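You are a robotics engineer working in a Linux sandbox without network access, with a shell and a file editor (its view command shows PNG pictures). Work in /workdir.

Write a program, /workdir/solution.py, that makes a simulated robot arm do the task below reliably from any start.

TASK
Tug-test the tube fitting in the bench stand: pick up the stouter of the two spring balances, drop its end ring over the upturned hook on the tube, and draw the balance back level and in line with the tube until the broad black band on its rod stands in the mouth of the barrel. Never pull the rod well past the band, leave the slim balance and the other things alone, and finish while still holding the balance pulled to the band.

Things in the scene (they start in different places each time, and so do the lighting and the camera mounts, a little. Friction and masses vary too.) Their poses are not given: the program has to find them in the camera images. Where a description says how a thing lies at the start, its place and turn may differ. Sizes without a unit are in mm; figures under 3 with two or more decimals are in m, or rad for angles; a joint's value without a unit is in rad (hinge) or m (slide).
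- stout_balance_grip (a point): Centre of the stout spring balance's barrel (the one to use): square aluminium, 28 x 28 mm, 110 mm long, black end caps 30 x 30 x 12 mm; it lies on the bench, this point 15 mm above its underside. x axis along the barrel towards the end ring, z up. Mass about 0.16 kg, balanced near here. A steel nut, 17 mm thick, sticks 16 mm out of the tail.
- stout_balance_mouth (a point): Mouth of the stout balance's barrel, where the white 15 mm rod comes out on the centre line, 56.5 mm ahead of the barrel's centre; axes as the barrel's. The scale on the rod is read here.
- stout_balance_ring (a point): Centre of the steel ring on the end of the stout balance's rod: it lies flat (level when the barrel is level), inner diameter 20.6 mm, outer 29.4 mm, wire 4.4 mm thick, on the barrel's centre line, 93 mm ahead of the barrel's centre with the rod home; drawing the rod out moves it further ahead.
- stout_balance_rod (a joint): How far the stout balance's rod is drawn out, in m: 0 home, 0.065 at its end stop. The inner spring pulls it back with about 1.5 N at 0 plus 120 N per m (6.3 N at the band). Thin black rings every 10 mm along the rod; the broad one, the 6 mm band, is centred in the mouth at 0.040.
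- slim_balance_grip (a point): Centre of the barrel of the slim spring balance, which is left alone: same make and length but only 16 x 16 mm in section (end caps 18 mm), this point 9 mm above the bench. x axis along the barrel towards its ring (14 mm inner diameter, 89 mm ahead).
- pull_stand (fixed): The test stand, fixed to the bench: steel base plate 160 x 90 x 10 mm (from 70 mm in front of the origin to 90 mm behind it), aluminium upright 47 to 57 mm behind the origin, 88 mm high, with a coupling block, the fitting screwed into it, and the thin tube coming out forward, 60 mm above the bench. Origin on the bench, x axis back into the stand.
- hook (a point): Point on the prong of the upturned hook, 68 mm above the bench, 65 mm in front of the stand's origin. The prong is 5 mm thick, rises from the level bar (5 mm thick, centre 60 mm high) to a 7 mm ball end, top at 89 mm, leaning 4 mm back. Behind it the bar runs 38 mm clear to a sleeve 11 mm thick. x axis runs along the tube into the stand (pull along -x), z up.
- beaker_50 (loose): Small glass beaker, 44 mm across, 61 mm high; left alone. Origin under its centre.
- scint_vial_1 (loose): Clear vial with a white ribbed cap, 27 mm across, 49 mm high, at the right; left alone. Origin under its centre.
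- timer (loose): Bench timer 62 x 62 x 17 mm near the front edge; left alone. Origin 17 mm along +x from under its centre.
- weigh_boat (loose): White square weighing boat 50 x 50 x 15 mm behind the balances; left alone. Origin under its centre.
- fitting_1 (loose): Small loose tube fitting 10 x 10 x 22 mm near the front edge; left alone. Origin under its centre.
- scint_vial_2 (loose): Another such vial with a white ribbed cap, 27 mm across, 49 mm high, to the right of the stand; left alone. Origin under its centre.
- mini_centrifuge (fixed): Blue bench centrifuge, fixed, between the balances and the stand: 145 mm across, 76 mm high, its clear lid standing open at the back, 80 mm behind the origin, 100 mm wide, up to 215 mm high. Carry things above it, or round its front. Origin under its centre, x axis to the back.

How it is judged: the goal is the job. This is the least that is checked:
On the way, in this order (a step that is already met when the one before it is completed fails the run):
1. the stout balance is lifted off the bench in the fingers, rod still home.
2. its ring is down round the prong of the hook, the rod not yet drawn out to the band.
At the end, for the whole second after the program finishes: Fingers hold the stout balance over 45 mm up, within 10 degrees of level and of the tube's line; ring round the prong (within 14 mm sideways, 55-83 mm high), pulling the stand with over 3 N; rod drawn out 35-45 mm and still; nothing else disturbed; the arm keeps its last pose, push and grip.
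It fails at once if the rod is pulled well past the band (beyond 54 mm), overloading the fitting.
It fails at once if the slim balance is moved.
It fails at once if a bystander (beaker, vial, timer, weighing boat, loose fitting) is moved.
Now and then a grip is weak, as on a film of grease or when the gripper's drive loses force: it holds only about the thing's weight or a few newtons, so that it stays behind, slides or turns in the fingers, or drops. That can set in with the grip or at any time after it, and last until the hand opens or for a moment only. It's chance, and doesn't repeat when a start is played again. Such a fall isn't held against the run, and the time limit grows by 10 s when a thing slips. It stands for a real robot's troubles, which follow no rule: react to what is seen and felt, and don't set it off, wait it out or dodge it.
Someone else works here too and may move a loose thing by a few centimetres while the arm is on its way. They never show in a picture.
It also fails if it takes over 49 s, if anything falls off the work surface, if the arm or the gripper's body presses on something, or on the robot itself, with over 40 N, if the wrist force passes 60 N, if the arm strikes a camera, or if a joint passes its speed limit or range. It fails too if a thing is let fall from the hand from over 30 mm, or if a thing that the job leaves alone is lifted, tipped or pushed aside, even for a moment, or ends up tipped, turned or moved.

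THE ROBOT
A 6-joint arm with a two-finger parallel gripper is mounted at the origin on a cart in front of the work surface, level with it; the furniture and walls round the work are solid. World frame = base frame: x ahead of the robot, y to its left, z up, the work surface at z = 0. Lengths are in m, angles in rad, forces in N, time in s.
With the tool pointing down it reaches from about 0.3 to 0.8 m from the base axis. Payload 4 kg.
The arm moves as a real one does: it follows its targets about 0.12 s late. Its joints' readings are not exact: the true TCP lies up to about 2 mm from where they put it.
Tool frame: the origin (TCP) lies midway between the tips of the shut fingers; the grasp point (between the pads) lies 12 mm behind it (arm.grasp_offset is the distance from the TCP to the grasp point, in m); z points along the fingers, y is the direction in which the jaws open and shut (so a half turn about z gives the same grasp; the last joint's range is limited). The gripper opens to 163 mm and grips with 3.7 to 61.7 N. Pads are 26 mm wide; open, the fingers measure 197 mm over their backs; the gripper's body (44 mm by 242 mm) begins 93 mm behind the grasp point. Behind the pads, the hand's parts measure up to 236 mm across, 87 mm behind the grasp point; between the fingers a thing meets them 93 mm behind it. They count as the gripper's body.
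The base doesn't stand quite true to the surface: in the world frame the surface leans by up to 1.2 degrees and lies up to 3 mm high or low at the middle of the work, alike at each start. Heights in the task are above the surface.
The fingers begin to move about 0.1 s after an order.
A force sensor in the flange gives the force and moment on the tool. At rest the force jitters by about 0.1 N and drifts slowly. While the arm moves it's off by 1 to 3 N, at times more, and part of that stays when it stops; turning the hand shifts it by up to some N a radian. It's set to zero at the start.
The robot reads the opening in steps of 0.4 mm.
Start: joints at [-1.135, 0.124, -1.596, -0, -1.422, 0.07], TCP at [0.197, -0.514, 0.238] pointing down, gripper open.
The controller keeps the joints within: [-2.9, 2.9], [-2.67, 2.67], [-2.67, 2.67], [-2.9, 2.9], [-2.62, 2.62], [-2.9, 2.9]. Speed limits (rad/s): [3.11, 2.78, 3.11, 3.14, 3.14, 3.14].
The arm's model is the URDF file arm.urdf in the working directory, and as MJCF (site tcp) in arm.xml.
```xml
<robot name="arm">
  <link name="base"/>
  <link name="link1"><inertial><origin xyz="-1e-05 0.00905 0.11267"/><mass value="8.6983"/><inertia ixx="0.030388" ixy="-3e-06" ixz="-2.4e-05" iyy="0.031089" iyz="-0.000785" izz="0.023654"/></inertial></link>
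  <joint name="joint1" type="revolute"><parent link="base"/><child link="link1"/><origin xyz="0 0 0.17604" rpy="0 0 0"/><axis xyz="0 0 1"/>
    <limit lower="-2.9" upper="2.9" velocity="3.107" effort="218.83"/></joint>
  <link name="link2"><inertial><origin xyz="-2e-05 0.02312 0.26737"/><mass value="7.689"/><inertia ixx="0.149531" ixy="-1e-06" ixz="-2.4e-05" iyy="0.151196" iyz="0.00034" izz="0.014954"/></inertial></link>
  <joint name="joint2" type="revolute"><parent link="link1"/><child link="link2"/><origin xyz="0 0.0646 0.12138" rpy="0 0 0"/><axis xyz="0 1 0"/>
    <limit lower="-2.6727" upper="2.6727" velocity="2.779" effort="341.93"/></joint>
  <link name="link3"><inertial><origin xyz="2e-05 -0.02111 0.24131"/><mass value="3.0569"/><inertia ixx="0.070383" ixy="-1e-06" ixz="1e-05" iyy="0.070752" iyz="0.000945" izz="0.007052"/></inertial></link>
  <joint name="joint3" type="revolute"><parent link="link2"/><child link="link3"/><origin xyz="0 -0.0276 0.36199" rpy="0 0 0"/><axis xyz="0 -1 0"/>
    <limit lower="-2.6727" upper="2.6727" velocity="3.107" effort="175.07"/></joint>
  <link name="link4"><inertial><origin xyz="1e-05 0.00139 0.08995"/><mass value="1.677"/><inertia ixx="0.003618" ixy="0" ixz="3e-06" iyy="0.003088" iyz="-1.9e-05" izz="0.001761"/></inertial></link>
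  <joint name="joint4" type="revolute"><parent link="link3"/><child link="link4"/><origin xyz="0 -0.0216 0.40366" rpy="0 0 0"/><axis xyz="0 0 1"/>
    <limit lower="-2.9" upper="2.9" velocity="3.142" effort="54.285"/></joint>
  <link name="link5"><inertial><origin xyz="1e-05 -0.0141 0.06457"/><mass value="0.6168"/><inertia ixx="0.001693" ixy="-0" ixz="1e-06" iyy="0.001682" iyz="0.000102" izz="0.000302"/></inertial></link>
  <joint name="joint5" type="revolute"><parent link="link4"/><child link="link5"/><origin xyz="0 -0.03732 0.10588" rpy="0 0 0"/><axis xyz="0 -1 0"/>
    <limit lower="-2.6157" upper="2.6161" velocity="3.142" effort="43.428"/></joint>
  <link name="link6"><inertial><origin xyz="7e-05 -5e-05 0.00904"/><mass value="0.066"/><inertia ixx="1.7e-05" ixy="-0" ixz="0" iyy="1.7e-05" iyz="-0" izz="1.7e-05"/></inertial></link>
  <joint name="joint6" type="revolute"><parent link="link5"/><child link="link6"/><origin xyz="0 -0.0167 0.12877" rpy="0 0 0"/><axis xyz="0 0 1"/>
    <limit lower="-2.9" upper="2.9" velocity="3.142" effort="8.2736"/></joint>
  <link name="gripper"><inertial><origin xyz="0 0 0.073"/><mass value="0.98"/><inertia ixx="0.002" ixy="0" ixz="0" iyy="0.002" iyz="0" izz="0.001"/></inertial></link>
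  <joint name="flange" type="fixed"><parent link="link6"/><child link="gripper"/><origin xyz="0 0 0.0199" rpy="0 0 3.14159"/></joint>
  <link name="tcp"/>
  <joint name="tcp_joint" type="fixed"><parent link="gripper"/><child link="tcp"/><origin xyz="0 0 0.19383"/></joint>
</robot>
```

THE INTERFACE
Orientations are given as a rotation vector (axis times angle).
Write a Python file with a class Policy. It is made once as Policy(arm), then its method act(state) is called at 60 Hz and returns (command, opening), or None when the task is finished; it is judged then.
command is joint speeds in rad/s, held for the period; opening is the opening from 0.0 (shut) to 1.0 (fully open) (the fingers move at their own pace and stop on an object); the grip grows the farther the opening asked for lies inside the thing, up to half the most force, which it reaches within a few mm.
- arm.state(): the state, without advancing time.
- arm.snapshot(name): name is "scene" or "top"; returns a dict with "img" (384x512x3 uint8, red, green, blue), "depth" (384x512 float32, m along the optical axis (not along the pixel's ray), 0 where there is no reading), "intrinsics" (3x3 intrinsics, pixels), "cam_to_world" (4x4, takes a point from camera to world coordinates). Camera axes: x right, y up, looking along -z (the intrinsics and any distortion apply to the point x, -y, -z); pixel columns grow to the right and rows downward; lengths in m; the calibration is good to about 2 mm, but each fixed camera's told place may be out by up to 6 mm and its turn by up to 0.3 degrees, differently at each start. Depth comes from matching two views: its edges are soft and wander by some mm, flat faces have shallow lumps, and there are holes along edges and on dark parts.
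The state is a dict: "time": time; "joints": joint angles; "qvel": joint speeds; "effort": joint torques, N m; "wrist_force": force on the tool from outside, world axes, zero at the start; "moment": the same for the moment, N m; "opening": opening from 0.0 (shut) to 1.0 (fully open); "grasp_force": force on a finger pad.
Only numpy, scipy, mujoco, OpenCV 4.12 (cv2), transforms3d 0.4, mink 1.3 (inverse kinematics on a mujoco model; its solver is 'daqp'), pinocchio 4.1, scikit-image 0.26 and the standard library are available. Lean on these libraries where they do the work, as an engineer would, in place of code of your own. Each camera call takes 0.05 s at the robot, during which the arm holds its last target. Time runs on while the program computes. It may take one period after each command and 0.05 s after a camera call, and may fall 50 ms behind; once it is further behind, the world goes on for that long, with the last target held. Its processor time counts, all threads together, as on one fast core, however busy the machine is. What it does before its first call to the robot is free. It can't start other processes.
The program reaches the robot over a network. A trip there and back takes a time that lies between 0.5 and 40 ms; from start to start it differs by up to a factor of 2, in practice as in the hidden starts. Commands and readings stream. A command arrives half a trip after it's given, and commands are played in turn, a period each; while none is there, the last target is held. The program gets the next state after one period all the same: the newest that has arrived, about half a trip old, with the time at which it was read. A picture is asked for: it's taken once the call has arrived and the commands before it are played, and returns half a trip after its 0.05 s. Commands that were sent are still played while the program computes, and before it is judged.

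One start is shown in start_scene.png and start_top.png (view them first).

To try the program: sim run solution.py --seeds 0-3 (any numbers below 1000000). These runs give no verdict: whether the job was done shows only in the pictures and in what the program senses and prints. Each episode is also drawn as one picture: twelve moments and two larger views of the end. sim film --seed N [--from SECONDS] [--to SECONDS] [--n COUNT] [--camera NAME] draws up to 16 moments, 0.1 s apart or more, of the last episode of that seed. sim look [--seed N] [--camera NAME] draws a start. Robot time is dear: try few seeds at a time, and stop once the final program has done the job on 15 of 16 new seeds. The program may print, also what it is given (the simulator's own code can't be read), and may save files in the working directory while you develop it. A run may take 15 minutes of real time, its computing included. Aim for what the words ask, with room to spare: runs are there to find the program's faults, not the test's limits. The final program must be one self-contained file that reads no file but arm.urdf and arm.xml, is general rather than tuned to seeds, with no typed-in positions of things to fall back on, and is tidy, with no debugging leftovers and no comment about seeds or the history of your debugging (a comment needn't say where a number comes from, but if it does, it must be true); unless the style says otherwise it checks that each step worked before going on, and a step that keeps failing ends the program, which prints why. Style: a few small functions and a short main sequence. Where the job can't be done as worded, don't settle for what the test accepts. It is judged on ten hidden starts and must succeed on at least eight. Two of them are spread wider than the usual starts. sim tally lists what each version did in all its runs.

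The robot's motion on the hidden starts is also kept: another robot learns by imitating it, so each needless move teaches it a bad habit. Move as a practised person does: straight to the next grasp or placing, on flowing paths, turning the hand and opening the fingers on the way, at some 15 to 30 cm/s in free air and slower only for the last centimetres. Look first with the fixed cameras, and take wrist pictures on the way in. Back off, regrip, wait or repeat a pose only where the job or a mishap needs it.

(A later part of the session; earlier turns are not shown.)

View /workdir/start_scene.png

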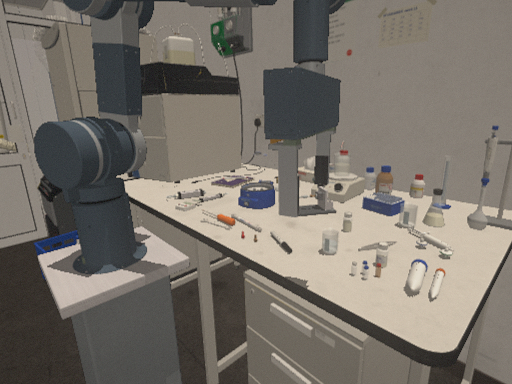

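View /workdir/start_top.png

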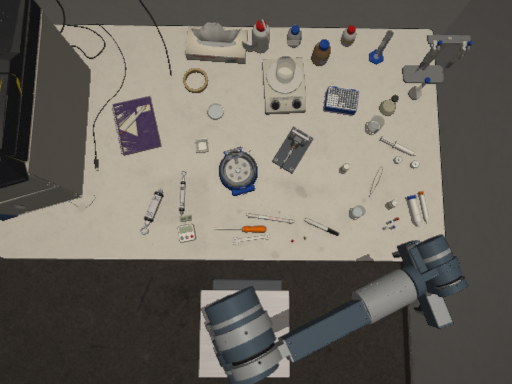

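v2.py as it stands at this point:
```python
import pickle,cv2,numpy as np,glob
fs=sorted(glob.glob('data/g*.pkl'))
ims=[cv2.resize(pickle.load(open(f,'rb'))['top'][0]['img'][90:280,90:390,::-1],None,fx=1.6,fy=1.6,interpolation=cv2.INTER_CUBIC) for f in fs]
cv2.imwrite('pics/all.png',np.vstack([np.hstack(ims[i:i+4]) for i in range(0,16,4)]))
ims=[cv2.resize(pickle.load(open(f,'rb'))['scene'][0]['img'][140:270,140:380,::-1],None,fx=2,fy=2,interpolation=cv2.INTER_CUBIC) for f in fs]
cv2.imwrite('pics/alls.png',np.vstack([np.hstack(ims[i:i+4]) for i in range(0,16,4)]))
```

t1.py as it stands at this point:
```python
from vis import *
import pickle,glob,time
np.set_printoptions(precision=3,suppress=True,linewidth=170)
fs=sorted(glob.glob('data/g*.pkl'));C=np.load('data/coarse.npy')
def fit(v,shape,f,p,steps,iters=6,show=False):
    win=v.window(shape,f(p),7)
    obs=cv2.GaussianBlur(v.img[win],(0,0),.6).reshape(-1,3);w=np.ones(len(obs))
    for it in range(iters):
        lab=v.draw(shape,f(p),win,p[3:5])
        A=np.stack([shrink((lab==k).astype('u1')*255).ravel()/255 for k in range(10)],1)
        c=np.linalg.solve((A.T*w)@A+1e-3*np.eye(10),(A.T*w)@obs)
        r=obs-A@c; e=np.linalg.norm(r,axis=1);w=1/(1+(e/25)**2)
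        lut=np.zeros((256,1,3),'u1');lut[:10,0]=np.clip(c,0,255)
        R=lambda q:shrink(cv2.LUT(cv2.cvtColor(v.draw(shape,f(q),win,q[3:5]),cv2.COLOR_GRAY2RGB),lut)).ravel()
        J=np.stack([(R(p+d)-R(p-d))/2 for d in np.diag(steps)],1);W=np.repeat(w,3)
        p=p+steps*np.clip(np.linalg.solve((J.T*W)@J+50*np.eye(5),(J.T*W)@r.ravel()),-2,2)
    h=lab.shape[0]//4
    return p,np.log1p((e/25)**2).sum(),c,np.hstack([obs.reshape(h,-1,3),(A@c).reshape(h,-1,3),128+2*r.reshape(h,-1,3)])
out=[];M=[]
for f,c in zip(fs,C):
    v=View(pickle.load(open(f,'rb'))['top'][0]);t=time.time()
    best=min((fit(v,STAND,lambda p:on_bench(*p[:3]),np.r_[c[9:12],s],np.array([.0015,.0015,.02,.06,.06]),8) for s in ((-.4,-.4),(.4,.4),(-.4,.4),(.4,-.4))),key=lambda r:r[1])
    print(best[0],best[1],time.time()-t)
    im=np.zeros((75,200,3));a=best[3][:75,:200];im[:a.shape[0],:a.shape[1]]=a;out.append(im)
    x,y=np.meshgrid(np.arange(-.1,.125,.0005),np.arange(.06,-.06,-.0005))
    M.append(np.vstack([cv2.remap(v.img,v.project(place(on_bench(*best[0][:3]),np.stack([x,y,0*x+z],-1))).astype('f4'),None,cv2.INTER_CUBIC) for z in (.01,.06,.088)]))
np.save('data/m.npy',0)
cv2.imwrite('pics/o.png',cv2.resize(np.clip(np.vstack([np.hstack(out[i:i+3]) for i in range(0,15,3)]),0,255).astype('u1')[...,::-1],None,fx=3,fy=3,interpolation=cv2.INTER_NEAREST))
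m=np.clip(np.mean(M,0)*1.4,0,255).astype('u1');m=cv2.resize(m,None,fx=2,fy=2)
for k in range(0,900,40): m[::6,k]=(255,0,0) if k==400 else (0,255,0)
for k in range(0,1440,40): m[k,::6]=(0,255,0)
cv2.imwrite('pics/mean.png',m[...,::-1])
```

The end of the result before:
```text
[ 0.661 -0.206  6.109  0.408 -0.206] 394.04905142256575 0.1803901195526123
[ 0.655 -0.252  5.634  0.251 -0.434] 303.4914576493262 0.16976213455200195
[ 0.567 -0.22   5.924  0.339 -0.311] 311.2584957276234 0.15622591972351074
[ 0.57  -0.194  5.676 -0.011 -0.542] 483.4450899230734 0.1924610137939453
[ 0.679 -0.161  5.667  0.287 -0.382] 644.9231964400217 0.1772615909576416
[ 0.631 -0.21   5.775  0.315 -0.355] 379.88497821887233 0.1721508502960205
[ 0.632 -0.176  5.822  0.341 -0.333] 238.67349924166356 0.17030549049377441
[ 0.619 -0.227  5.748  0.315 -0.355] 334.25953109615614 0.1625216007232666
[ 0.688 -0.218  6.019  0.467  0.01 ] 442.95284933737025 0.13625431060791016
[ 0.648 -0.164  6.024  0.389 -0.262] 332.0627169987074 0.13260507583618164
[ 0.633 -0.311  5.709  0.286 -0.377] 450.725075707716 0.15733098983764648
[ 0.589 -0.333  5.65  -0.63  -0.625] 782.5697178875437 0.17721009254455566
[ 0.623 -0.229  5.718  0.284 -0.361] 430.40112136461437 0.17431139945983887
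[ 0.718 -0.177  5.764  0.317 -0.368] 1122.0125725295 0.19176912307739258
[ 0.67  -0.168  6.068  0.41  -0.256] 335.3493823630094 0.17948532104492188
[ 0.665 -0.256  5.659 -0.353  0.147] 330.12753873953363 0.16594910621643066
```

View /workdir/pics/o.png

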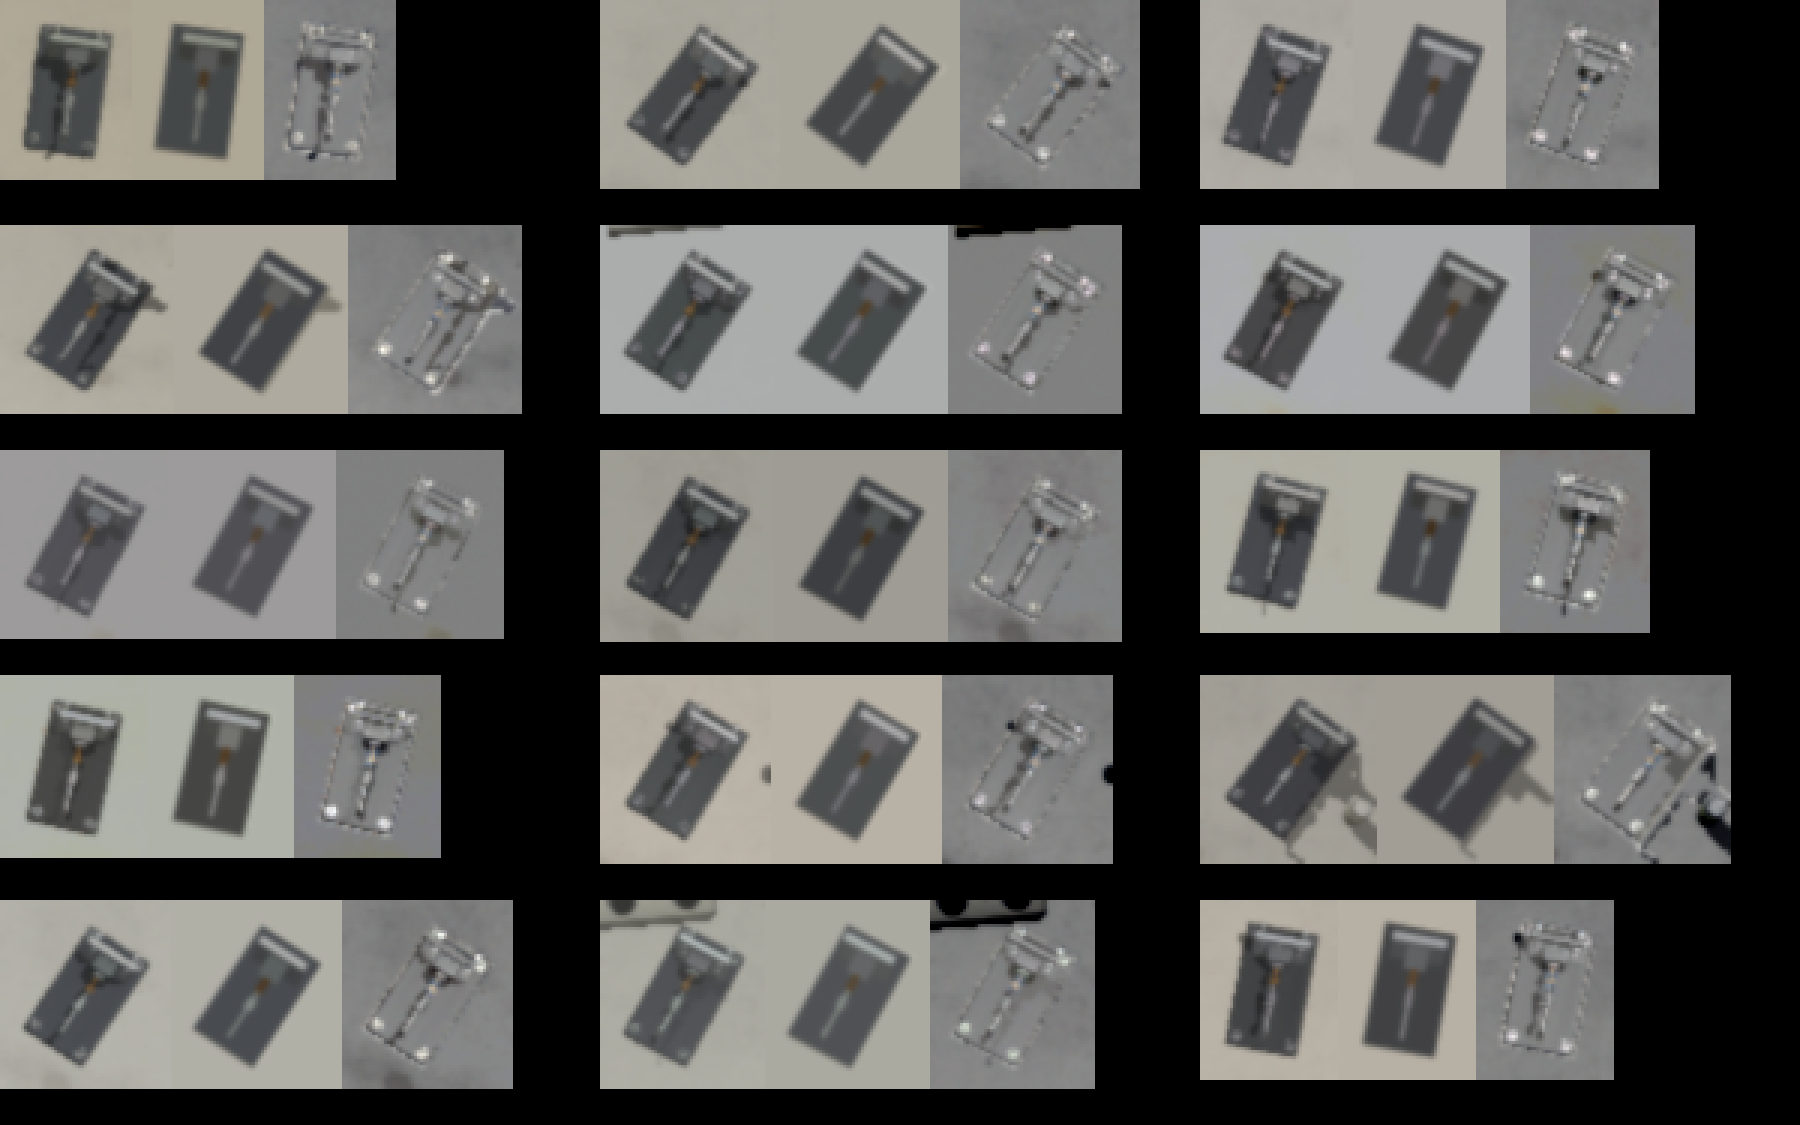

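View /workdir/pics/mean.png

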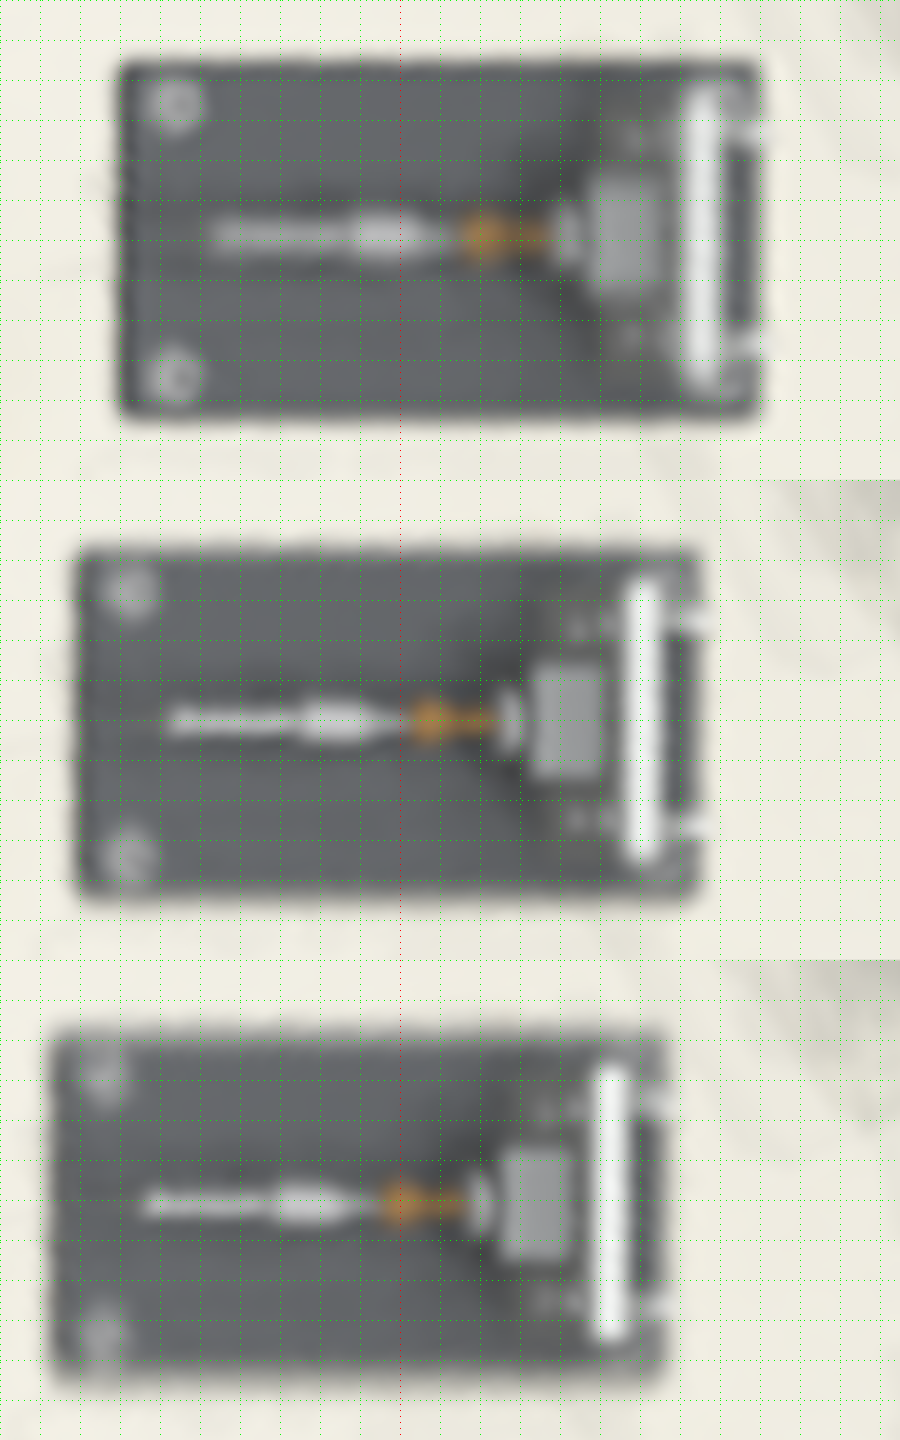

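```bash
cd /workdir; cat > solution.py <<'E'
"""Tug-test a tube fitting with the stout spring balance."""
from collections import deque
from itertools import product

import cv2
import mink
import mujoco
import numpy as np

cv2.setNumThreads(1)

# A pose is (x, y, z, yaw, pitch); a positive pitch dips its x axis.
X, Y, Z, YAW, PITCH = range(5)
DT = 1 / 60
FULL_GAP = 0.163
LEAN = np.radians(15)
CARRY_HEIGHT = 0.110
RING_AT = 0.093


class Mishap(Exception):
    """A step did not work; the message says what was seen or felt."""


# ---------------------------------------------------------------- geometry

def bench_z(x, y):
    return 0.002 + 0.018 * (x - 0.5) + 0.002 * y


def wrap(angle):
    return (angle + np.pi) % (2 * np.pi) - np.pi


def axes(pose):
    cy, sy, cp, sp = np.cos(pose[YAW]), np.sin(pose[YAW]), np.cos(pose[PITCH]), np.sin(pose[PITCH])
    return np.array([[cy * cp, -sy, cy * sp], [sy * cp, cy, sy * sp], [-sp, 0, cp]])


def place(pose, points):
    return np.asarray(points) @ axes(pose).T + pose[:3]


def local(pose, points):
    return (points - pose[:3]) @ axes(pose)


def shifted(pose, x=0.0, y=0.0, z=0.0, yaw=0.0, pitch=0.0):
    return np.r_[place(pose, (x, y, z)), pose[YAW] + yaw, pose[PITCH] + pitch]


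def at_height(pose, height):
    return np.r_[pose[:2], bench_z(*pose[:2]) + height, pose[3:]]


def on_bench(x, y, yaw, height=0.0):
    rise = bench_z(x + np.cos(yaw), y + np.sin(yaw)) - bench_z(x, y)
    return np.array([x, y, bench_z(x, y) + height, yaw, -rise])


# ---------------------------------------------------------------- shapes (mm)

GROUND, SHADOW, BLACK, LIGHT, SIDE, STEEL, WHITE, DARK, BRASS, WIRE = range(10)
GREYS = np.array([1.0, 0.6, 0.2, 1.05, 0.5, 0.6, 1.0, 0.4, 0.5, 0.75])


def box(x, half_width, z, top, side):
    corners = [(a, b * half_width, c) for c in z for a, b in zip(np.repeat(x, 2), (-1, 1, 1, -1))]
    return np.array(corners) / 1000, 0, top, side


def wire(points, thickness, shade):
    return np.array(points) / 1000, thickness / 1000, shade, shade


def hoop(x, z, radius, thickness, shade):
    turn = np.linspace(0, 2 * np.pi, 13)
    return wire(np.c_[x + radius * np.cos(turn), radius * np.sin(turn), np.full(13, z)], thickness, shade)


def balance_shape(half=14, ring_at=93, ring_radius=12.5):
    cap, nut, rod = half + 1, 0.6 * half, 0.5 * half
    return [box((-71, -55), nut, (-nut, nut), STEEL, STEEL),
            box((-55, -43), cap, (-cap, cap), BLACK, BLACK),
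            box((-43, 43), half, (-half, half), LIGHT, SIDE),
            box((43, 55), cap, (-cap, cap), BLACK, BLACK),
            box((55, ring_at - 24), rod, (-rod, rod), WHITE, WHITE),
            wire([(ring_at - 21, 0, 0), (ring_at - 14, 0, 0)], nut, WIRE),
            hoop(ring_at, 0, ring_radius, 4.4, WIRE)]


STOUT = balance_shape()
SLIM = balance_shape(8, 89, 8.5)
STAND = [box((-70, 90), 45, (0, 10), DARK, DARK),
         box((47, 57), 35, (10, 88), LIGHT, SIDE),
         box((29, 47), 14, (46, 74), STEEL, SIDE),
         wire([(6, 0, 60), (20, 0, 60)], 10, BRASS),
         wire([(-21, 0, 60), (-12, 0, 60)], 11, WHITE),
         wire([(-62, 0, 86), (-66, 0, 62), (-63, 0, 60), (0, 0, 60)], 5, WIRE)]
CENTRIFUGE = [box((-92, -60), 41, (0, 45), DARK, DARK), hoop(0, 70, 59, 27, DARK)]


# ---------------------------------------------------------------- vision

class View:
    """One camera picture, in which shapes can be drawn for comparison."""
    FINE = 4

    def __init__(self, shot):
        self.img = cv2.GaussianBlur(shot["img"].astype(np.float32), (0, 0), 0.6)
        self.depth, self.K = shot["depth"], shot["intrinsics"]
        self.R, self.eye = shot["cam_to_world"][:3, :3], shot["cam_to_world"][:3, 3]

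    def project(self, points):
        p = (points - self.eye) @ self.R
        return self.K[:2, 2] + p[..., :2] / p[..., 2:] * [-self.K[0, 0], self.K[1, 1]]

    def window(self, points, margin):
        px = self.project(points)
        lo = np.clip(px.min(0) - margin, 0, [500, 372]).astype(int)
        hi = np.clip(px.max(0) + margin + 1, lo + 8, [512, 384]).astype(int)
        return np.s_[lo[1]:hi[1], lo[0]:hi[0]]

    def cover(self, shape, pose, window, sun=None):
        """Share of each pixel that each material of the shape covers."""
        rows, cols = window
        h, w, n = rows.stop - rows.start, cols.stop - cols.start, self.FINE
        canvas = np.zeros((h * n, w * n), np.uint8)
        points = place(pose, np.vstack([part[0] for part in shape]))
        ends = np.cumsum([0] + [len(part[0]) for part in shape])
        eye = local(pose, self.eye)
        zoom = n * self.K[0, 0] / np.linalg.norm(eye)
        order = np.argsort([-abs(part[0][0, X] - eye[X]) - 9 * (part[2] == DARK) for part in shape])
        layers = [(points, None)]
        if sun is not None:
            height = points[:, 2:] - bench_z(points[:, :1], points[:, 1:2])
            layers.insert(0, (points + height * [*sun, -1], SHADOW))
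        for world, flat in layers:
            px = np.rint(16 * ((self.project(world) - [cols.start, rows.start] + 0.5) * n - 0.5)).astype(np.int32)
            for i in order:
                p, (_, thickness, top, side) = px[ends[i]:ends[i + 1]], shape[i]
                if thickness:
                    cv2.polylines(canvas, [p], False, flat or top, max(1, round(thickness * zoom) - 1), shift=4)
                else:
                    cv2.fillConvexPoly(canvas, cv2.convexHull(p), flat or side, shift=4)
                    cv2.fillConvexPoly(canvas, p[4:], flat or top, shift=4)
        cell = len(GREYS) * ((np.arange(h * n) // n * w)[:, None] + np.arange(w * n) // n)
        count = np.bincount((cell + canvas).ravel(), minlength=h * w * len(GREYS))
        return cv2.GaussianBlur(count.reshape(h, w, -1).astype(np.float32) / n ** 2, (5, 5), 0.8)

    def plan(self, xs, ys, height):
        """Grey picture of a level above the bench on the grid xs by ys; the bench reads 1."""
        x, y = np.meshgrid(xs, ys, indexing="ij")
        px = self.project(np.dstack([x, y, bench_z(x, y) + height])).astype(np.float32)
        grey = cv2.remap(self.img, px, None, cv2.INTER_LINEAR).mean(2)
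        return grey / np.median(grey)


CELL, REACH = 0.004, 26


def templates(shape, yaws):
    """Plan views of a shape at each yaw, each with a mask that reaches a little past its outline."""
    size = 2 * REACH + 1
    overhead = View({"img": np.zeros((1, 1, 3)), "depth": None,
                     "intrinsics": np.array([[100 / CELL, 0, REACH], [0, 100 / CELL, REACH], [0, 0, 1]]),
                     "cam_to_world": np.array([[0, -1, 0, 0], [1, 0, 0, 0], [0, 0, 1, 100.0], [0, 0, 0, 1]])})
    result = []
    for yaw in yaws:
        cover = overhead.cover(shape, np.array([0, 0, 0, yaw, 0]), np.s_[0:size, 0:size])
        outline = cv2.convexHull(cv2.findNonZero(np.uint8(cover[..., GROUND] < 0.5)))
        mask = cv2.dilate(cv2.fillConvexPoly(np.zeros((size, size), np.float32), outline, 1), np.ones((5, 5)))
        result.append((yaw, np.float32(cover @ GREYS), mask))
    return result


def search(top, patterns, height, xs, ys, count=1):
    """The best separate matches (score, x, y, yaw) of the patterns within the ranges xs and ys."""
    xs, ys = (np.arange(lo - REACH * CELL, hi + REACH * CELL, CELL) for lo, hi in (xs, ys))
    plan = top.plan(xs, ys, height)
    scores = []
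    for _, pattern, mask in patterns:
        kernel = mask * (pattern - np.average(pattern, weights=mask))
        mean, square = (cv2.matchTemplate(p, mask / mask.sum(), cv2.TM_CCORR) for p in (plan, plan ** 2))
        spread = np.sqrt(np.maximum(square - mean ** 2, 0.01) * mask.sum())
        scores.append(cv2.matchTemplate(plan, kernel / np.linalg.norm(kernel), cv2.TM_CCORR) / spread)
    best, which, found = np.max(scores, 0), np.argmax(scores, 0), []
    for _ in range(count):
        i, j = np.unravel_index(best.argmax(), best.shape)
        found.append((best[i, j], xs[i + REACH], ys[j + REACH], patterns[which[i, j]][0]))
        cv2.circle(best, (int(j), int(i)), 9, -1, -1)
    return found


class Patch:
    """The part of a picture round some points, to be explained by a drawn shape."""

    def __init__(self, view, points, margin=5):
        self.view, self.window = view, view.window(points, margin)
        self.seen = view.img[self.window].reshape(-1, 3)
        self.valid = np.ones(len(self.seen), np.float32)

    def cover(self, *drawing):
        shape, pose, *sun = drawing
        return self.view.cover(shape, pose, self.window, *sun).reshape(len(self.seen), -1)

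    def compare(self, drawing):
        """Fit a colour to each material; returns the colours, residuals, weights and a robust cost."""
        cover, weight = self.cover(*drawing), self.valid
        for _ in range(3):
            weighted = cover.T * weight
            colours = np.linalg.solve(weighted @ cover + 0.01 * np.eye(len(GREYS)), weighted @ self.seen)
            residual = self.seen - cover @ colours
            misfit = (residual ** 2).sum(1) / 30 ** 2
            weight = self.valid / (1 + misfit)
        return colours, residual, weight, self.valid @ np.log1p(misfit)


def fit(patches, drawing, guesses, steps, rounds=4):
    """Refine the best of the guesses p until drawing(p) explains the patches; returns p and its cost."""
    def cost(p):
        return sum(patch.compare(drawing(p))[3] for patch in patches)

    p, steps = np.array(min(guesses, key=cost), float), np.array(steps)
    for _ in range(rounds):
        normal, pull = 50 * np.eye(len(p)), np.zeros(len(p))
        for patch in patches:
            colours, residual, weight, _ = patch.compare(drawing(p))
            slopes = np.array([((patch.cover(*drawing(p + d)) - patch.cover(*drawing(p - d))) @ colours).ravel() / 2
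                               for d in np.diag(steps)])
            weighted = slopes * np.repeat(weight, 3)
            normal += weighted @ slopes.T
            pull += weighted @ residual.ravel()
        p = p + steps * np.clip(np.linalg.solve(normal, pull), -2, 2)
    return p, cost(p)


def corners(pose, x, y, z):
    return place(pose, list(product(x, (-y, y), z)))
E
cat > t2.py <<'E'
from solution import *
import pickle,glob,time
np.set_printoptions(precision=3,suppress=True,linewidth=170)
fs=sorted(glob.glob('data/g*.pkl'));C=np.load('data/coarse.npy')
TB=templates(balance_shape(12)[1:4],np.radians(np.arange(0,180,7.5)))
TS=templates(STAND,np.radians(np.arange(-90,91,10)));TC=templates(CENTRIFUGE,np.radians(np.arange(-60,61,15)))
for f,c in zip(fs,C):
    v=View(pickle.load(open(f,'rb'))['top'][0]);t=time.time()
    s=search(v,TS,.01,(.4,.85),(-.55,.1),2);ce=search(v,TC,.07,(.35,.75),(-.2,.3),2);b=search(v,TB,.022,(.25,.8),(-.5,.6),4)
    print(np.array(s)[0],s[1][0],np.array(ce)[0],ce[1][0],np.array(b)[:,0],time.time()-t)
    for sc,x,y,a in b[:2]:
        t=time.time()
        P=Patch(v,corners(on_bench(x,y,a),(-.11,.11),.02,(0,.03)))
        suns=list(product((-.6,-.2,.2,.6),repeat=2))
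        r=[];r0=[]
        for sh,h in ((STOUT,.015),(SLIM,.009)):
            for aa in (a,a+np.pi):
                r0.append(fit([P],lambda p:(sh,on_bench(*p[:3],h)),[(x,y,aa)],(.002,.002,.04),3))
                r.append(fit([P],lambda p:(sh,on_bench(*p[:3],h),p[3:]),[(*r0[-1][0],*s) for s in suns],(.002,.002,.04,.1,.1),2))
        k=np.argmin([q[1] for q in r])
        print('    ',np.round([q[1] for q in r0]),np.round([q[1] for q in r]),k,r[k][0],r0[k][0],round(time.time()-t,2))
E
OMP_NUM_THREADS=1 python3 t2.py
```

```text
[ 0.797  0.66  -0.206 -0.175] 0.4937759 [0.843 0.574 0.04  0.262] 0.32487255 [0.825 0.723 0.719 0.718] 0.09625554084777832
     [354. 294. 523. 487.] [350. 289. 428. 380.] 1 [ 0.438  0.252  6.194 -0.966  0.182] [0.438 0.252 6.194] 0.14
     [849. 849. 873. 867.] [835. 828. 862. 850.] 1 [ 0.69  -0.435  6.015  0.664 -0.199] [ 0.69  -0.434  6.021] 0.14
[ 0.779  0.656 -0.25  -0.698] 0.48168272 [0.838 0.582 0.028 0.262] 0.32654816 [0.742 0.727 0.707 0.705] 0.10596370697021484
     [333. 341. 344. 356.] [309. 298. 338. 344.] 1 [ 0.405 -0.478  4.57   0.24   0.829] [ 0.406 -0.478  4.591] 0.13
     [386. 384. 193. 179.] [380. 372. 183. 179.] 3 [0.524 0.259 5.916 0.172 0.712] [0.524 0.259 5.916] 0.16
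[ 0.825  0.564 -0.218 -0.349] 0.4951405 [0.85  0.578 0.024 0.262] 0.30836123 [0.741 0.723 0.711 0.71 ] 0.09824061393737793
     [1004. 1060. 1013. 1047.] [ 962. 1046.  995. 1042.] 0 [ 0.63  -0.333  1.555  0.097  0.775] [ 0.63  -0.334  1.559] 0.1
     [384. 310. 431. 403.] [350. 307. 398. 359.] 1 [ 0.416  0.386  5.48   0.64  -0.589] [0.416 0.386 5.478] 0.17
[ 0.775  0.568 -0.194 -0.698] 0.46117002 [0.852 0.582 0.032 0.262] 0.3501193 [0.734 0.731 0.73  0.709] 0.0854489803314209
     [1906. 1850. 1958. 1938.] [1878. 1789. 1944. 1908.] 1 [ 0.551  0.139  4.828  0.106 -0.618] [0.55  0.139 4.833] 0.14
     [653. 670. 683. 698.] [619. 640. 664. 687.] 0 [ 0.401 -0.356  2.488  0.664 -0.595] [ 0.402 -0.356  2.487] 0.16
[ 0.773  0.68  -0.158 -0.698] 0.4642167 [0.853 0.57  0.032 0.262] 0.32138884 [0.779 0.731 0.718 0.718] 0.09319376945495605
     [248. 188. 342. 305.] [238. 188. 317. 276.] 1 [ 0.489  0.278  6.187 -0.704 -0.233] [0.489 0.278 6.183] 0.12
     [3631. 3653. 3886. 3883.] [3038. 3019. 3613. 3582.] 1 [ 0.728  0.523  4.537 -0.84   0.687] [0.725 0.523 4.559] 0.12
[ 0.824  0.632 -0.21  -0.524] 0.5121974 [0.859 0.574 0.028 0.262] 0.31423572 [0.784 0.767 0.761 0.738] 0.0836954116821289
     [181. 228. 299. 310.] [178. 224. 256. 278.] 0 [ 0.437  0.138  1.616 -0.226 -0.636] [0.437 0.138 1.617] 0.11
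     [1002. 1000. 1023. 1058.] [ 981.  938. 1010. 1026.] 1 [ 0.465 -0.486  5.258 -0.493  0.761] [ 0.466 -0.485  5.256] 0.16
[ 0.796  0.632 -0.174 -0.524] 0.494994 [0.867 0.578 0.028 0.262] 0.31667835 [0.737 0.737 0.726 0.722] 0.08392214775085449
     [3432. 3289. 3450. 3354.] [3234. 3103. 3407. 3268.] 1 [ 0.637  0.504  5.109  0.557 -0.594] [0.635 0.505 5.105] 0.15
     [2029. 1933. 2103. 2020.] [1840. 1759. 2031. 1952.] 1 [ 0.765 -0.171  3.215 -0.631  1.   ] [ 0.765 -0.168  3.264] 0.11
[ 0.812  0.62  -0.226 -0.524] 0.51025176 [0.849 0.582 0.032 0.262] 0.31876308 [0.761 0.733 0.718 0.714] 0.08659768104553223
     [501. 421. 648. 625.] [484. 414. 599. 549.] 1 [ 0.566  0.291  3.307 -0.674  0.131] [0.566 0.291 3.305] 0.13
     [454. 455. 486. 483.] [448. 449. 463. 459.] 0 [ 0.448 -0.444  1.676  0.589 -0.184] [ 0.448 -0.444  1.687] 0.13
[ 0.743  0.688 -0.218 -0.349] 0.48253867 [0.848 0.586 0.032 0.262] 0.32681364 [0.749 0.722 0.721 0.708] 0.09879779815673828
     [1269. 1200. 1528. 1482.] [1234. 1144. 1361. 1283.] 1 [ 0.573  0.348  4.044 -0.189 -0.052] [0.572 0.349 4.047] 0.16
     [4281. 4087. 4272. 4130.] [4029. 3844. 4219. 4027.] 1 [ 0.644  0.508  5.11   0.538 -0.558] [0.642 0.51  5.114] 0.15
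[ 0.762  0.648 -0.162 -0.349] 0.47217193 [0.854 0.574 0.028 0.262] 0.3303175 [0.838 0.753 0.725 0.724] 0.09847235679626465
     [ 901.  949. 1001. 1035.] [ 893.  943.  968. 1009.] 0 [ 0.512  0.174  1.322  0.198 -0.055] [0.512 0.174 1.323] 0.15
     [451. 444. 453. 442.] [438. 428. 443. 426.] 3 [ 0.525  0.314  4.812  0.208 -0.853] [0.524 0.315 4.813] 0.12
[ 0.801  0.632 -0.31  -0.524] 0.49526358 [0.859 0.578 0.032 0.262] 0.31986573 [0.819 0.77  0.734 0.703] 0.09324455261230469
     [384. 444. 539. 554.] [384. 437. 479. 509.] 0 [ 0.543  0.308  1.218 -0.152 -0.041] [0.543 0.308 1.216] 0.14
     [405. 406. 315. 300.] [400. 397. 312. 297.] 3 [0.51  0.199 6.201 0.241 0.207] [0.51  0.2   6.202] 0.13
[ 0.737  0.588 -0.334 -0.698] 0.50602484 [0.852 0.566 0.028 0.262] 0.33790192 [0.815 0.731 0.719 0.714] 0.08673501014709473
     [853. 806. 999. 942.] [759. 674. 922. 843.] 1 [ 0.606  0.216  3.802 -0.614 -0.58 ] [0.606 0.216 3.802] 0.17
     [1311. 1294. 1418. 1399.] [1301. 1283. 1409. 1381.] 1 [ 0.409 -0.474  5.332 -0.287  0.603] [ 0.408 -0.474  5.338] 0.18
[ 0.779  0.624 -0.23  -0.524] 0.50468314 [0.848 0.578 0.036 0.262] 0.31281632 [0.817 0.759 0.742 0.733] 0.09155941009521484
     [260. 311. 358. 378.] [257. 301. 337. 355.] 0 [ 0.479  0.25   1.399 -0.202 -0.178] [0.479 0.25  1.399] 0.13
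     [1393. 1396. 1245. 1254.] [1383. 1384. 1240. 1247.] 2 [ 0.364  0.333  0.128 -0.661 -0.584] [0.363 0.333 0.127] 0.11
[ 0.79   0.716 -0.174 -0.524] 0.4639369 [0.856 0.582 0.032 0.262] 0.33737993 [0.782 0.766 0.735 0.721] 0.08526110649108887
     [404. 437. 559. 576.] [382. 421. 490. 522.] 0 [0.484 0.351 1.22  0.173 0.162] [0.485 0.351 1.221] 0.17
     [430. 432. 329. 313.] [423. 427. 323. 308.] 3 [0.494 0.229 6.121 0.247 0.178] [0.494 0.23  6.122] 0.13
[ 0.798  0.672 -0.17  -0.175] 0.53446436 [0.859 0.574 0.036 0.262] 0.3227818 [0.799 0.741 0.739 0.735] 0.08858251571655273
     [584. 635. 779. 798.] [547. 617. 638. 686.] 0 [0.428 0.305 1.962 0.191 0.231] [0.429 0.306 1.961] 0.18
     [734. 746. 749. 772.] [716. 727. 740. 766.] 0 [ 0.458  0.375  0.598  0.337 -1.   ] [0.458 0.376 0.61 ] 0.18
[ 0.775  0.664 -0.254 -0.698] 0.51152325 [0.855 0.574 0.032 0.262] 0.32010972 [0.824 0.792 0.781 0.723] 0.0781707763671875
     [1329. 1319. 1361. 1363.] [1296. 1306. 1344. 1360.] 0 [ 0.402 -0.334  2.871  0.719 -0.202] [ 0.402 -0.335  2.874] 0.14
     [439. 446. 394. 407.] [435. 444. 383. 399.] 2 [0.405 0.358 2.864 0.762 0.504] [0.405 0.358 2.865] 0.15
```

```bash
cd /workdir; sed -i 's/CELL, REACH = 0.004, 26/CELL, REACH = 0.004, 30/' solution.py; cat > t2.py <<'E'
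from solution import *
import pickle,glob,time
np.set_printoptions(precision=3,suppress=True,linewidth=170)
fs=sorted(glob.glob('data/g*.pkl'));C=np.load('data/coarse.npy')
TB=templates(STOUT,np.radians(np.arange(0,360,7.5)))
for f,c in zip(fs,C):
    v=View(pickle.load(open(f,'rb'))['top'][0]);t=time.time()
    b=search(v,TB,.022,(.25,.75),(.03,.55),4)
    print(np.array(b)[:,0],time.time()-t)
    for sc,x,y,a in b[:3]:
        t=time.time()
        P=Patch(v,corners(on_bench(x,y,a),(-.11,.11),.02,(0,.03)))
        P.valid=1-P.cover([box((-115,115),24,(0,30),DARK,DARK)],on_bench(x,y,a))[:,GROUND]
        null=P.compare((STOUT,np.array([9,9,0,0,0.])))[3]
        suns=list(product((-.6,-.2,.2,.6),repeat=2))
        r=[];r0=[]
        for sh,h in ((STOUT,.015),(SLIM,.009)):
            for aa in (a,a+np.pi):
                r0.append(fit([P],lambda p:(sh,on_bench(*p[:3],h)),[(x,y,aa)],(.002,.002,.04),3))
                r.append(fit([P],lambda p:(sh,on_bench(*p[:3],h),p[3:]),[(*r0[-1][0],*s) for s in suns],(.002,.002,.04,.1,.1),2))
        k=np.argmin([q[1] for q in r])
        print('    ',round(null),np.round([q[1] for q in r0]),np.round([q[1] for q in r]),k,r[k][0],r0[k][0],round(time.time()-t,2))
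E
OMP_NUM_THREADS=1 python3 t2.py
```

```text
[0.811 0.677 0.651 0.643] 0.05193328857421875
     632 [145. 206. 319. 340.] [141. 201. 231. 273.] 0 [0.438 0.252 6.194 0.879 0.569] [0.438 0.252 6.192] 0.14
     223 [148. 142. 159. 153.] [127. 132. 150. 148.] 0 [ 0.396  0.139  3.84  -0.852  0.163] [0.396 0.142 3.818] 0.17
     414 [259. 256. 118. 145.] [253. 249. 114. 138.] 2 [ 0.493  0.178 -0.05   0.188  0.209] [ 0.493  0.178 -0.049] 0.1
[0.714 0.693 0.61  0.604] 0.060245513916015625
     730 [228. 267. 330. 359.] [201. 243. 285. 336.] 0 [0.431 0.405 0.427 0.18  0.157] [0.432 0.404 0.419] 0.17
     406 [326. 324. 119. 130.] [315. 319. 116. 119.] 2 [ 0.524  0.259  5.916 -0.367 -0.031] [0.524 0.258 5.916] 0.17
     291 [227. 239. 248. 269.] [221. 235. 242. 264.] 0 [0.399 0.325 4.977 0.124 0.802] [0.399 0.325 4.976] 0.17
[0.746 0.604 0.602 0.596] 0.048583269119262695
     686 [260. 312. 338. 352.] [249. 288. 302. 326.] 0 [ 0.416  0.387  5.484  0.074 -0.201] [0.416 0.386 5.478] 0.21
     497 [468. 468. 442. 457.] [401. 415. 429. 453.] 0 [ 0.606  0.487  4.66   0.672 -0.68 ] [0.606 0.492 4.682] 0.11
     321 [251. 258. 269. 273.] [238. 247. 262. 264.] 0 [ 0.491  0.259  4.911 -0.188  0.857] [0.491 0.259 4.897] 0.12
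[0.694 0.676 0.614 0.604] 0.053518056869506836
     934 [664. 618. 746. 728.] [649. 568. 733. 680.] 1 [ 0.554  0.137  4.723  0.146 -0.659] [0.554 0.138 4.717] 0.13
     1013 [713. 654. 804. 757.] [692. 611. 801. 713.] 1 [ 0.611  0.139  4.97   0.415 -0.786] [0.611 0.138 4.972] 0.17
     264 [185. 187. 207. 222.] [170. 172. 190. 207.] 0 [ 0.486  0.255  1.974  0.713 -0.744] [0.486 0.254 1.975] 0.15
[0.751 0.7   0.695 0.623] 0.04880833625793457
     673 [170. 230. 294. 335.] [172. 227. 259. 296.] 0 [ 0.489  0.278  6.187 -0.668 -0.676] [0.489 0.278 6.184] 0.12
     340 [231. 237.  81. 103.] [219. 225.  78.  99.] 2 [ 0.542  0.205  0.161  0.249 -0.266] [0.542 0.205 0.16 ] 0.13
     467 [317. 314. 304. 308.] [307. 303. 300. 301.] 2 [0.467 0.235 5.267 0.643 0.64 ] [0.467 0.235 5.262] 0.18
[0.796 0.698 0.695 0.607] 0.0471038818359375
     523 [168. 214. 278. 284.] [165. 207. 240. 262.] 0 [ 0.437  0.138  1.617 -0.197 -0.276] [0.437 0.138 1.618] 0.12
     371 [246. 256.  88. 113.] [237. 249.  84. 109.] 2 [ 0.508  0.333  6.026 -0.185 -0.234] [0.508 0.333 6.026] 0.15
     593 [408. 410. 433. 446.] [400. 391. 421. 437.] 1 [0.403 0.042 4.045 0.474 0.867] [0.403 0.043 4.045] 0.17
[0.702 0.689 0.673 0.603] 0.056878089904785156
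     515 [109. 148. 182. 205.] [ 99. 144. 155. 188.] 0 [0.519 0.309 6.061 0.158 0.175] [0.519 0.308 6.057] 0.15
     270 [164. 165.  58.  66.] [155. 154.  57.  63.] 2 [ 0.659  0.22  -0.021  0.509  0.214] [ 0.659  0.22  -0.02 ] 0.11
     247 [176. 168. 170. 166.] [161. 146. 163. 152.] 1 [ 0.647  0.18   8.642  0.719 -0.79 ] [0.646 0.18  8.654] 0.17
[0.762 0.689 0.655 0.636] 0.04520249366760254
     640 [195. 272. 359. 354.] [185. 262. 305. 326.] 0 [ 0.566  0.291  3.307 -0.69   0.146] [0.566 0.291 3.305] 0.11
     671 [442. 441. 523. 516.] [429. 374. 513. 490.] 1 [ 0.546  0.141  4.977  0.222 -0.638] [0.546 0.141 4.971] 0.13
     487 [403. 375. 267. 252.] [389. 366. 264. 234.] 3 [0.493 0.19  3.269 0.837 0.225] [0.494 0.19  3.272] 0.11
[0.739 0.648 0.632 0.63 ] 0.049851179122924805
     662 [218. 273. 416. 397.] [168. 252. 355. 386.] 0 [ 0.573  0.348  4.043 -0.188 -0.038] [0.572 0.348 4.043] 0.16
     433 [312. 315. 109. 132.] [305. 307. 107. 126.] 2 [ 0.442  0.394  6.129  0.01  -0.312] [0.442 0.394 6.128] 0.12
     176 [104. 101. 168. 138.] [ 78.  88. 149. 123.] 0 [ 0.373  0.459  1.866  0.032 -0.53 ] [0.375 0.457 1.849] 0.13
[0.827 0.686 0.639 0.625] 0.04746580123901367
     561 [185. 232. 281. 311.] [174. 224. 249. 292.] 0 [ 0.512  0.174  1.322  0.206 -0.079] [0.512 0.175 1.323] 0.12
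     396 [302. 300. 297. 294.] [291. 284. 290. 281.] 3 [ 0.524  0.316  4.81   0.206 -0.792] [0.524 0.317 4.81 ] 0.11
     184 [127. 136. 133. 153.] [112. 128. 124. 151.] 0 [0.403 0.309 4.492 0.672 0.737] [0.402 0.311 4.455] 0.13
[0.874 0.745 0.671 0.621] 0.04712080955505371
     465 [128. 186. 242. 256.] [127. 181. 216. 242.] 0 [ 0.543  0.308  1.217 -0.184 -0.065] [0.543 0.308 1.215] 0.14
     300 [207. 208. 103. 117.] [201. 201. 100. 114.] 2 [0.51  0.199 6.201 0.217 0.201] [0.51  0.2   6.202] 0.12
     614 [438. 435. 465. 466.] [418. 403. 453. 447.] 1 [ 0.562  0.145  4.741  0.082 -0.531] [0.562 0.145 4.715] 0.12
[0.77  0.651 0.637 0.631] 0.05337023735046387
     603 [295. 249. 412. 372.] [200. 123. 350. 292.] 1 [ 0.606  0.216  3.801 -0.598 -0.579] [0.606 0.216 3.799] 0.18
     362 [214. 214. 226. 235.] [209. 207. 211. 227.] 1 [0.61  0.29  5.444 0.2   0.512] [0.61  0.29  5.434] 0.16
     815 [566. 556. 633. 622.] [540. 541. 620. 613.] 0 [ 0.567  0.138  4.661 -0.162 -0.657] [0.566 0.138 4.672] 0.1
[0.813 0.73  0.621 0.607] 0.04812216758728027
     524 [181. 228. 278. 295.] [178. 223. 258. 280.] 0 [ 0.479  0.25   1.4   -0.196 -0.193] [0.479 0.25  1.4  ] 0.13
     579 [499. 505. 353. 364.] [492. 493. 349. 355.] 2 [ 0.364  0.333  0.128 -0.614 -0.557] [0.363 0.333 0.127] 0.12
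     155 [ 92. 101.  94. 115.] [ 79.  96.  84. 113.] 0 [ 0.31   0.26   4.663  0.05  -0.791] [0.307 0.262 4.613] 0.14
[0.808 0.736 0.729 0.697] 0.060244083404541016
     482 [191. 220. 303. 320.] [173. 210. 267. 293.] 0 [0.484 0.351 1.222 0.167 0.15 ] [0.485 0.351 1.222] 0.17
     463 [273. 284. 312. 344.] [260. 266. 299. 333.] 0 [0.42  0.266 3.786 0.694 0.649] [0.421 0.266 3.784] 0.19
     397 [326. 324. 206. 220.] [319. 318. 203. 216.] 2 [0.494 0.229 6.121 0.256 0.173] [0.494 0.23  6.122] 0.12
[0.815 0.713 0.69  0.619] 0.04896068572998047
     678 [198. 250. 379. 394.] [165. 235. 254. 298.] 0 [0.428 0.305 1.961 0.19  0.229] [0.429 0.306 1.961] 0.15
     436 [296. 304. 285. 311.] [289. 290. 279. 302.] 2 [ 0.456  0.381  0.566 -0.738 -0.838] [0.457 0.381 0.56 ] 0.15
     419 [266. 272. 108. 123.] [257. 267. 103. 118.] 2 [ 0.545  0.389  5.863 -0.22  -0.17 ] [0.544 0.389 5.867] 0.17
[0.792 0.776 0.66  0.591] 0.05899548530578613
     564 [238. 275. 299. 310.] [235. 269. 286. 300.] 0 [ 0.468  0.289  4.846 -0.688  0.674] [0.468 0.289 4.843] 0.15
     353 [229. 240. 189. 202.] [225. 238. 176. 190.] 2 [0.405 0.358 2.861 0.773 0.483] [0.404 0.357 2.861] 0.17
     385 [270. 267. 274. 284.] [259. 258. 266. 281.] 1 [ 0.427  0.211  6.806 -0.821 -0.237] [0.427 0.211 6.808] 0.15
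```

```bash
cd /workdir; cat > t3.py <<'E'
from solution import *
import solution as S
import pickle,glob,time
np.set_printoptions(precision=2,suppress=True,linewidth=170)
fs=sorted(glob.glob('data/g*.pkl'));C=np.load('data/coarse.npy');C[3,1:3]=(.494,.352)
yaws=np.radians(np.arange(0,360,7.5))
TB=templates(STOUT,yaws)
def ncc(plan,pats,floor):
    sc=[]
    for _, pattern, mask in pats:
        kernel = mask * (pattern - np.average(pattern, weights=mask))
        mean, square = (cv2.matchTemplate(p, mask / mask.sum(), cv2.TM_CCORR) for p in (plan, plan ** 2))
        spread = np.sqrt(np.maximum(square - mean ** 2, floor) * mask.sum())
        sc.append(cv2.matchTemplate(plan, np.float32(kernel / np.linalg.norm(kernel)), cv2.TM_CCORR) / spread)
    return np.array(sc)
G=S.GREYS.copy();S.GREYS=np.r_[0,np.ones(9)];TH=templates(STOUT[1:4],yaws);S.GREYS=G
for f,c in zip(fs,C):
    s=pickle.load(open(f,'rb'))['top'][0];v=View(s)
    xs, ys = (np.arange(lo - REACH * CELL, hi + REACH * CELL, CELL) for lo, hi in ((.25,.8),(-.5,.6)))
    plan=v.plan(xs,ys,.022)
    K=v.K;vv,u=np.mgrid[:384,:512];D=v.depth
    P=np.stack([(u-K[0,2])/K[0,0]*D,-(vv-K[1,2])/K[1,1]*D,-D],-1)@v.R.T+v.eye
    H=np.where(D>0,P[...,2]-bench_z(P[...,0],P[...,1]),0).astype('f4')
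    x, y = np.meshgrid(xs, ys, indexing="ij");H=cv2.remap(H,v.project(np.dstack([x,y,bench_z(x,y)+.022])).astype('f4'),None,cv2.INTER_LINEAR)
    A=ncc(plan,TB,.01);B=ncc(np.minimum(plan,.65),[(a,np.minimum(p,.65),m) for a,p,m in TB],.002);Hh=ncc(H,TH,.008**2)
    near=np.hypot(x-c[1],y-c[2])[REACH:-REACH,REACH:-REACH]<.03
    o=[]
    for M in (A,B,Hh,(A+B)/2,(2*A+Hh)/3,(A+B+Hh)/3):
        m=M.max(0);o.append(f'{m[near].max():.2f}/{m[~near].max():.2f}')
    print(*o)
E
OMP_NUM_THREADS=1 python3 t3.py
```

```text
0.80/0.74 0.84/0.80 0.82/0.69 0.81/0.71 0.80/0.57 0.81/0.61
0.71/0.69 0.75/0.77 0.75/0.73 0.73/0.73 0.72/0.60 0.73/0.63
0.76/0.62 0.85/0.64 0.78/0.72 0.81/0.60 0.70/0.54 0.73/0.52
0.55/0.68 0.55/0.74 0.29/0.86 0.55/0.65 0.33/0.63 0.32/0.67
0.78/0.72 0.87/0.66 0.82/0.73 0.82/0.68 0.78/0.59 0.81/0.58
0.79/0.73 0.86/0.63 0.85/0.69 0.82/0.66 0.77/0.61 0.79/0.59
0.70/0.68 0.80/0.63 0.84/0.65 0.74/0.60 0.73/0.58 0.75/0.48
0.76/0.69 0.87/0.70 0.77/0.61 0.82/0.69 0.76/0.55 0.80/0.54
0.74/0.66 0.78/0.72 0.86/0.62 0.76/0.68 0.76/0.56 0.78/0.59
0.86/0.69 0.85/0.72 0.85/0.70 0.85/0.68 0.84/0.56 0.84/0.58
0.85/0.73 0.77/0.58 0.84/0.73 0.80/0.58 0.85/0.62 0.81/0.51
0.77/0.70 0.84/0.75 0.82/0.73 0.80/0.65 0.74/0.51 0.75/0.53
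0.84/0.72 0.85/0.67 0.85/0.67 0.85/0.70 0.84/0.61 0.84/0.59
0.82/0.74 0.63/0.62 0.83/0.65 0.72/0.61 0.82/0.62 0.76/0.50
0.79/0.71 0.86/0.82 0.82/0.61 0.80/0.76 0.80/0.62 0.80/0.66
0.80/0.78 0.58/0.63 0.79/0.79 0.69/0.69 0.73/0.62 0.66/0.49
```

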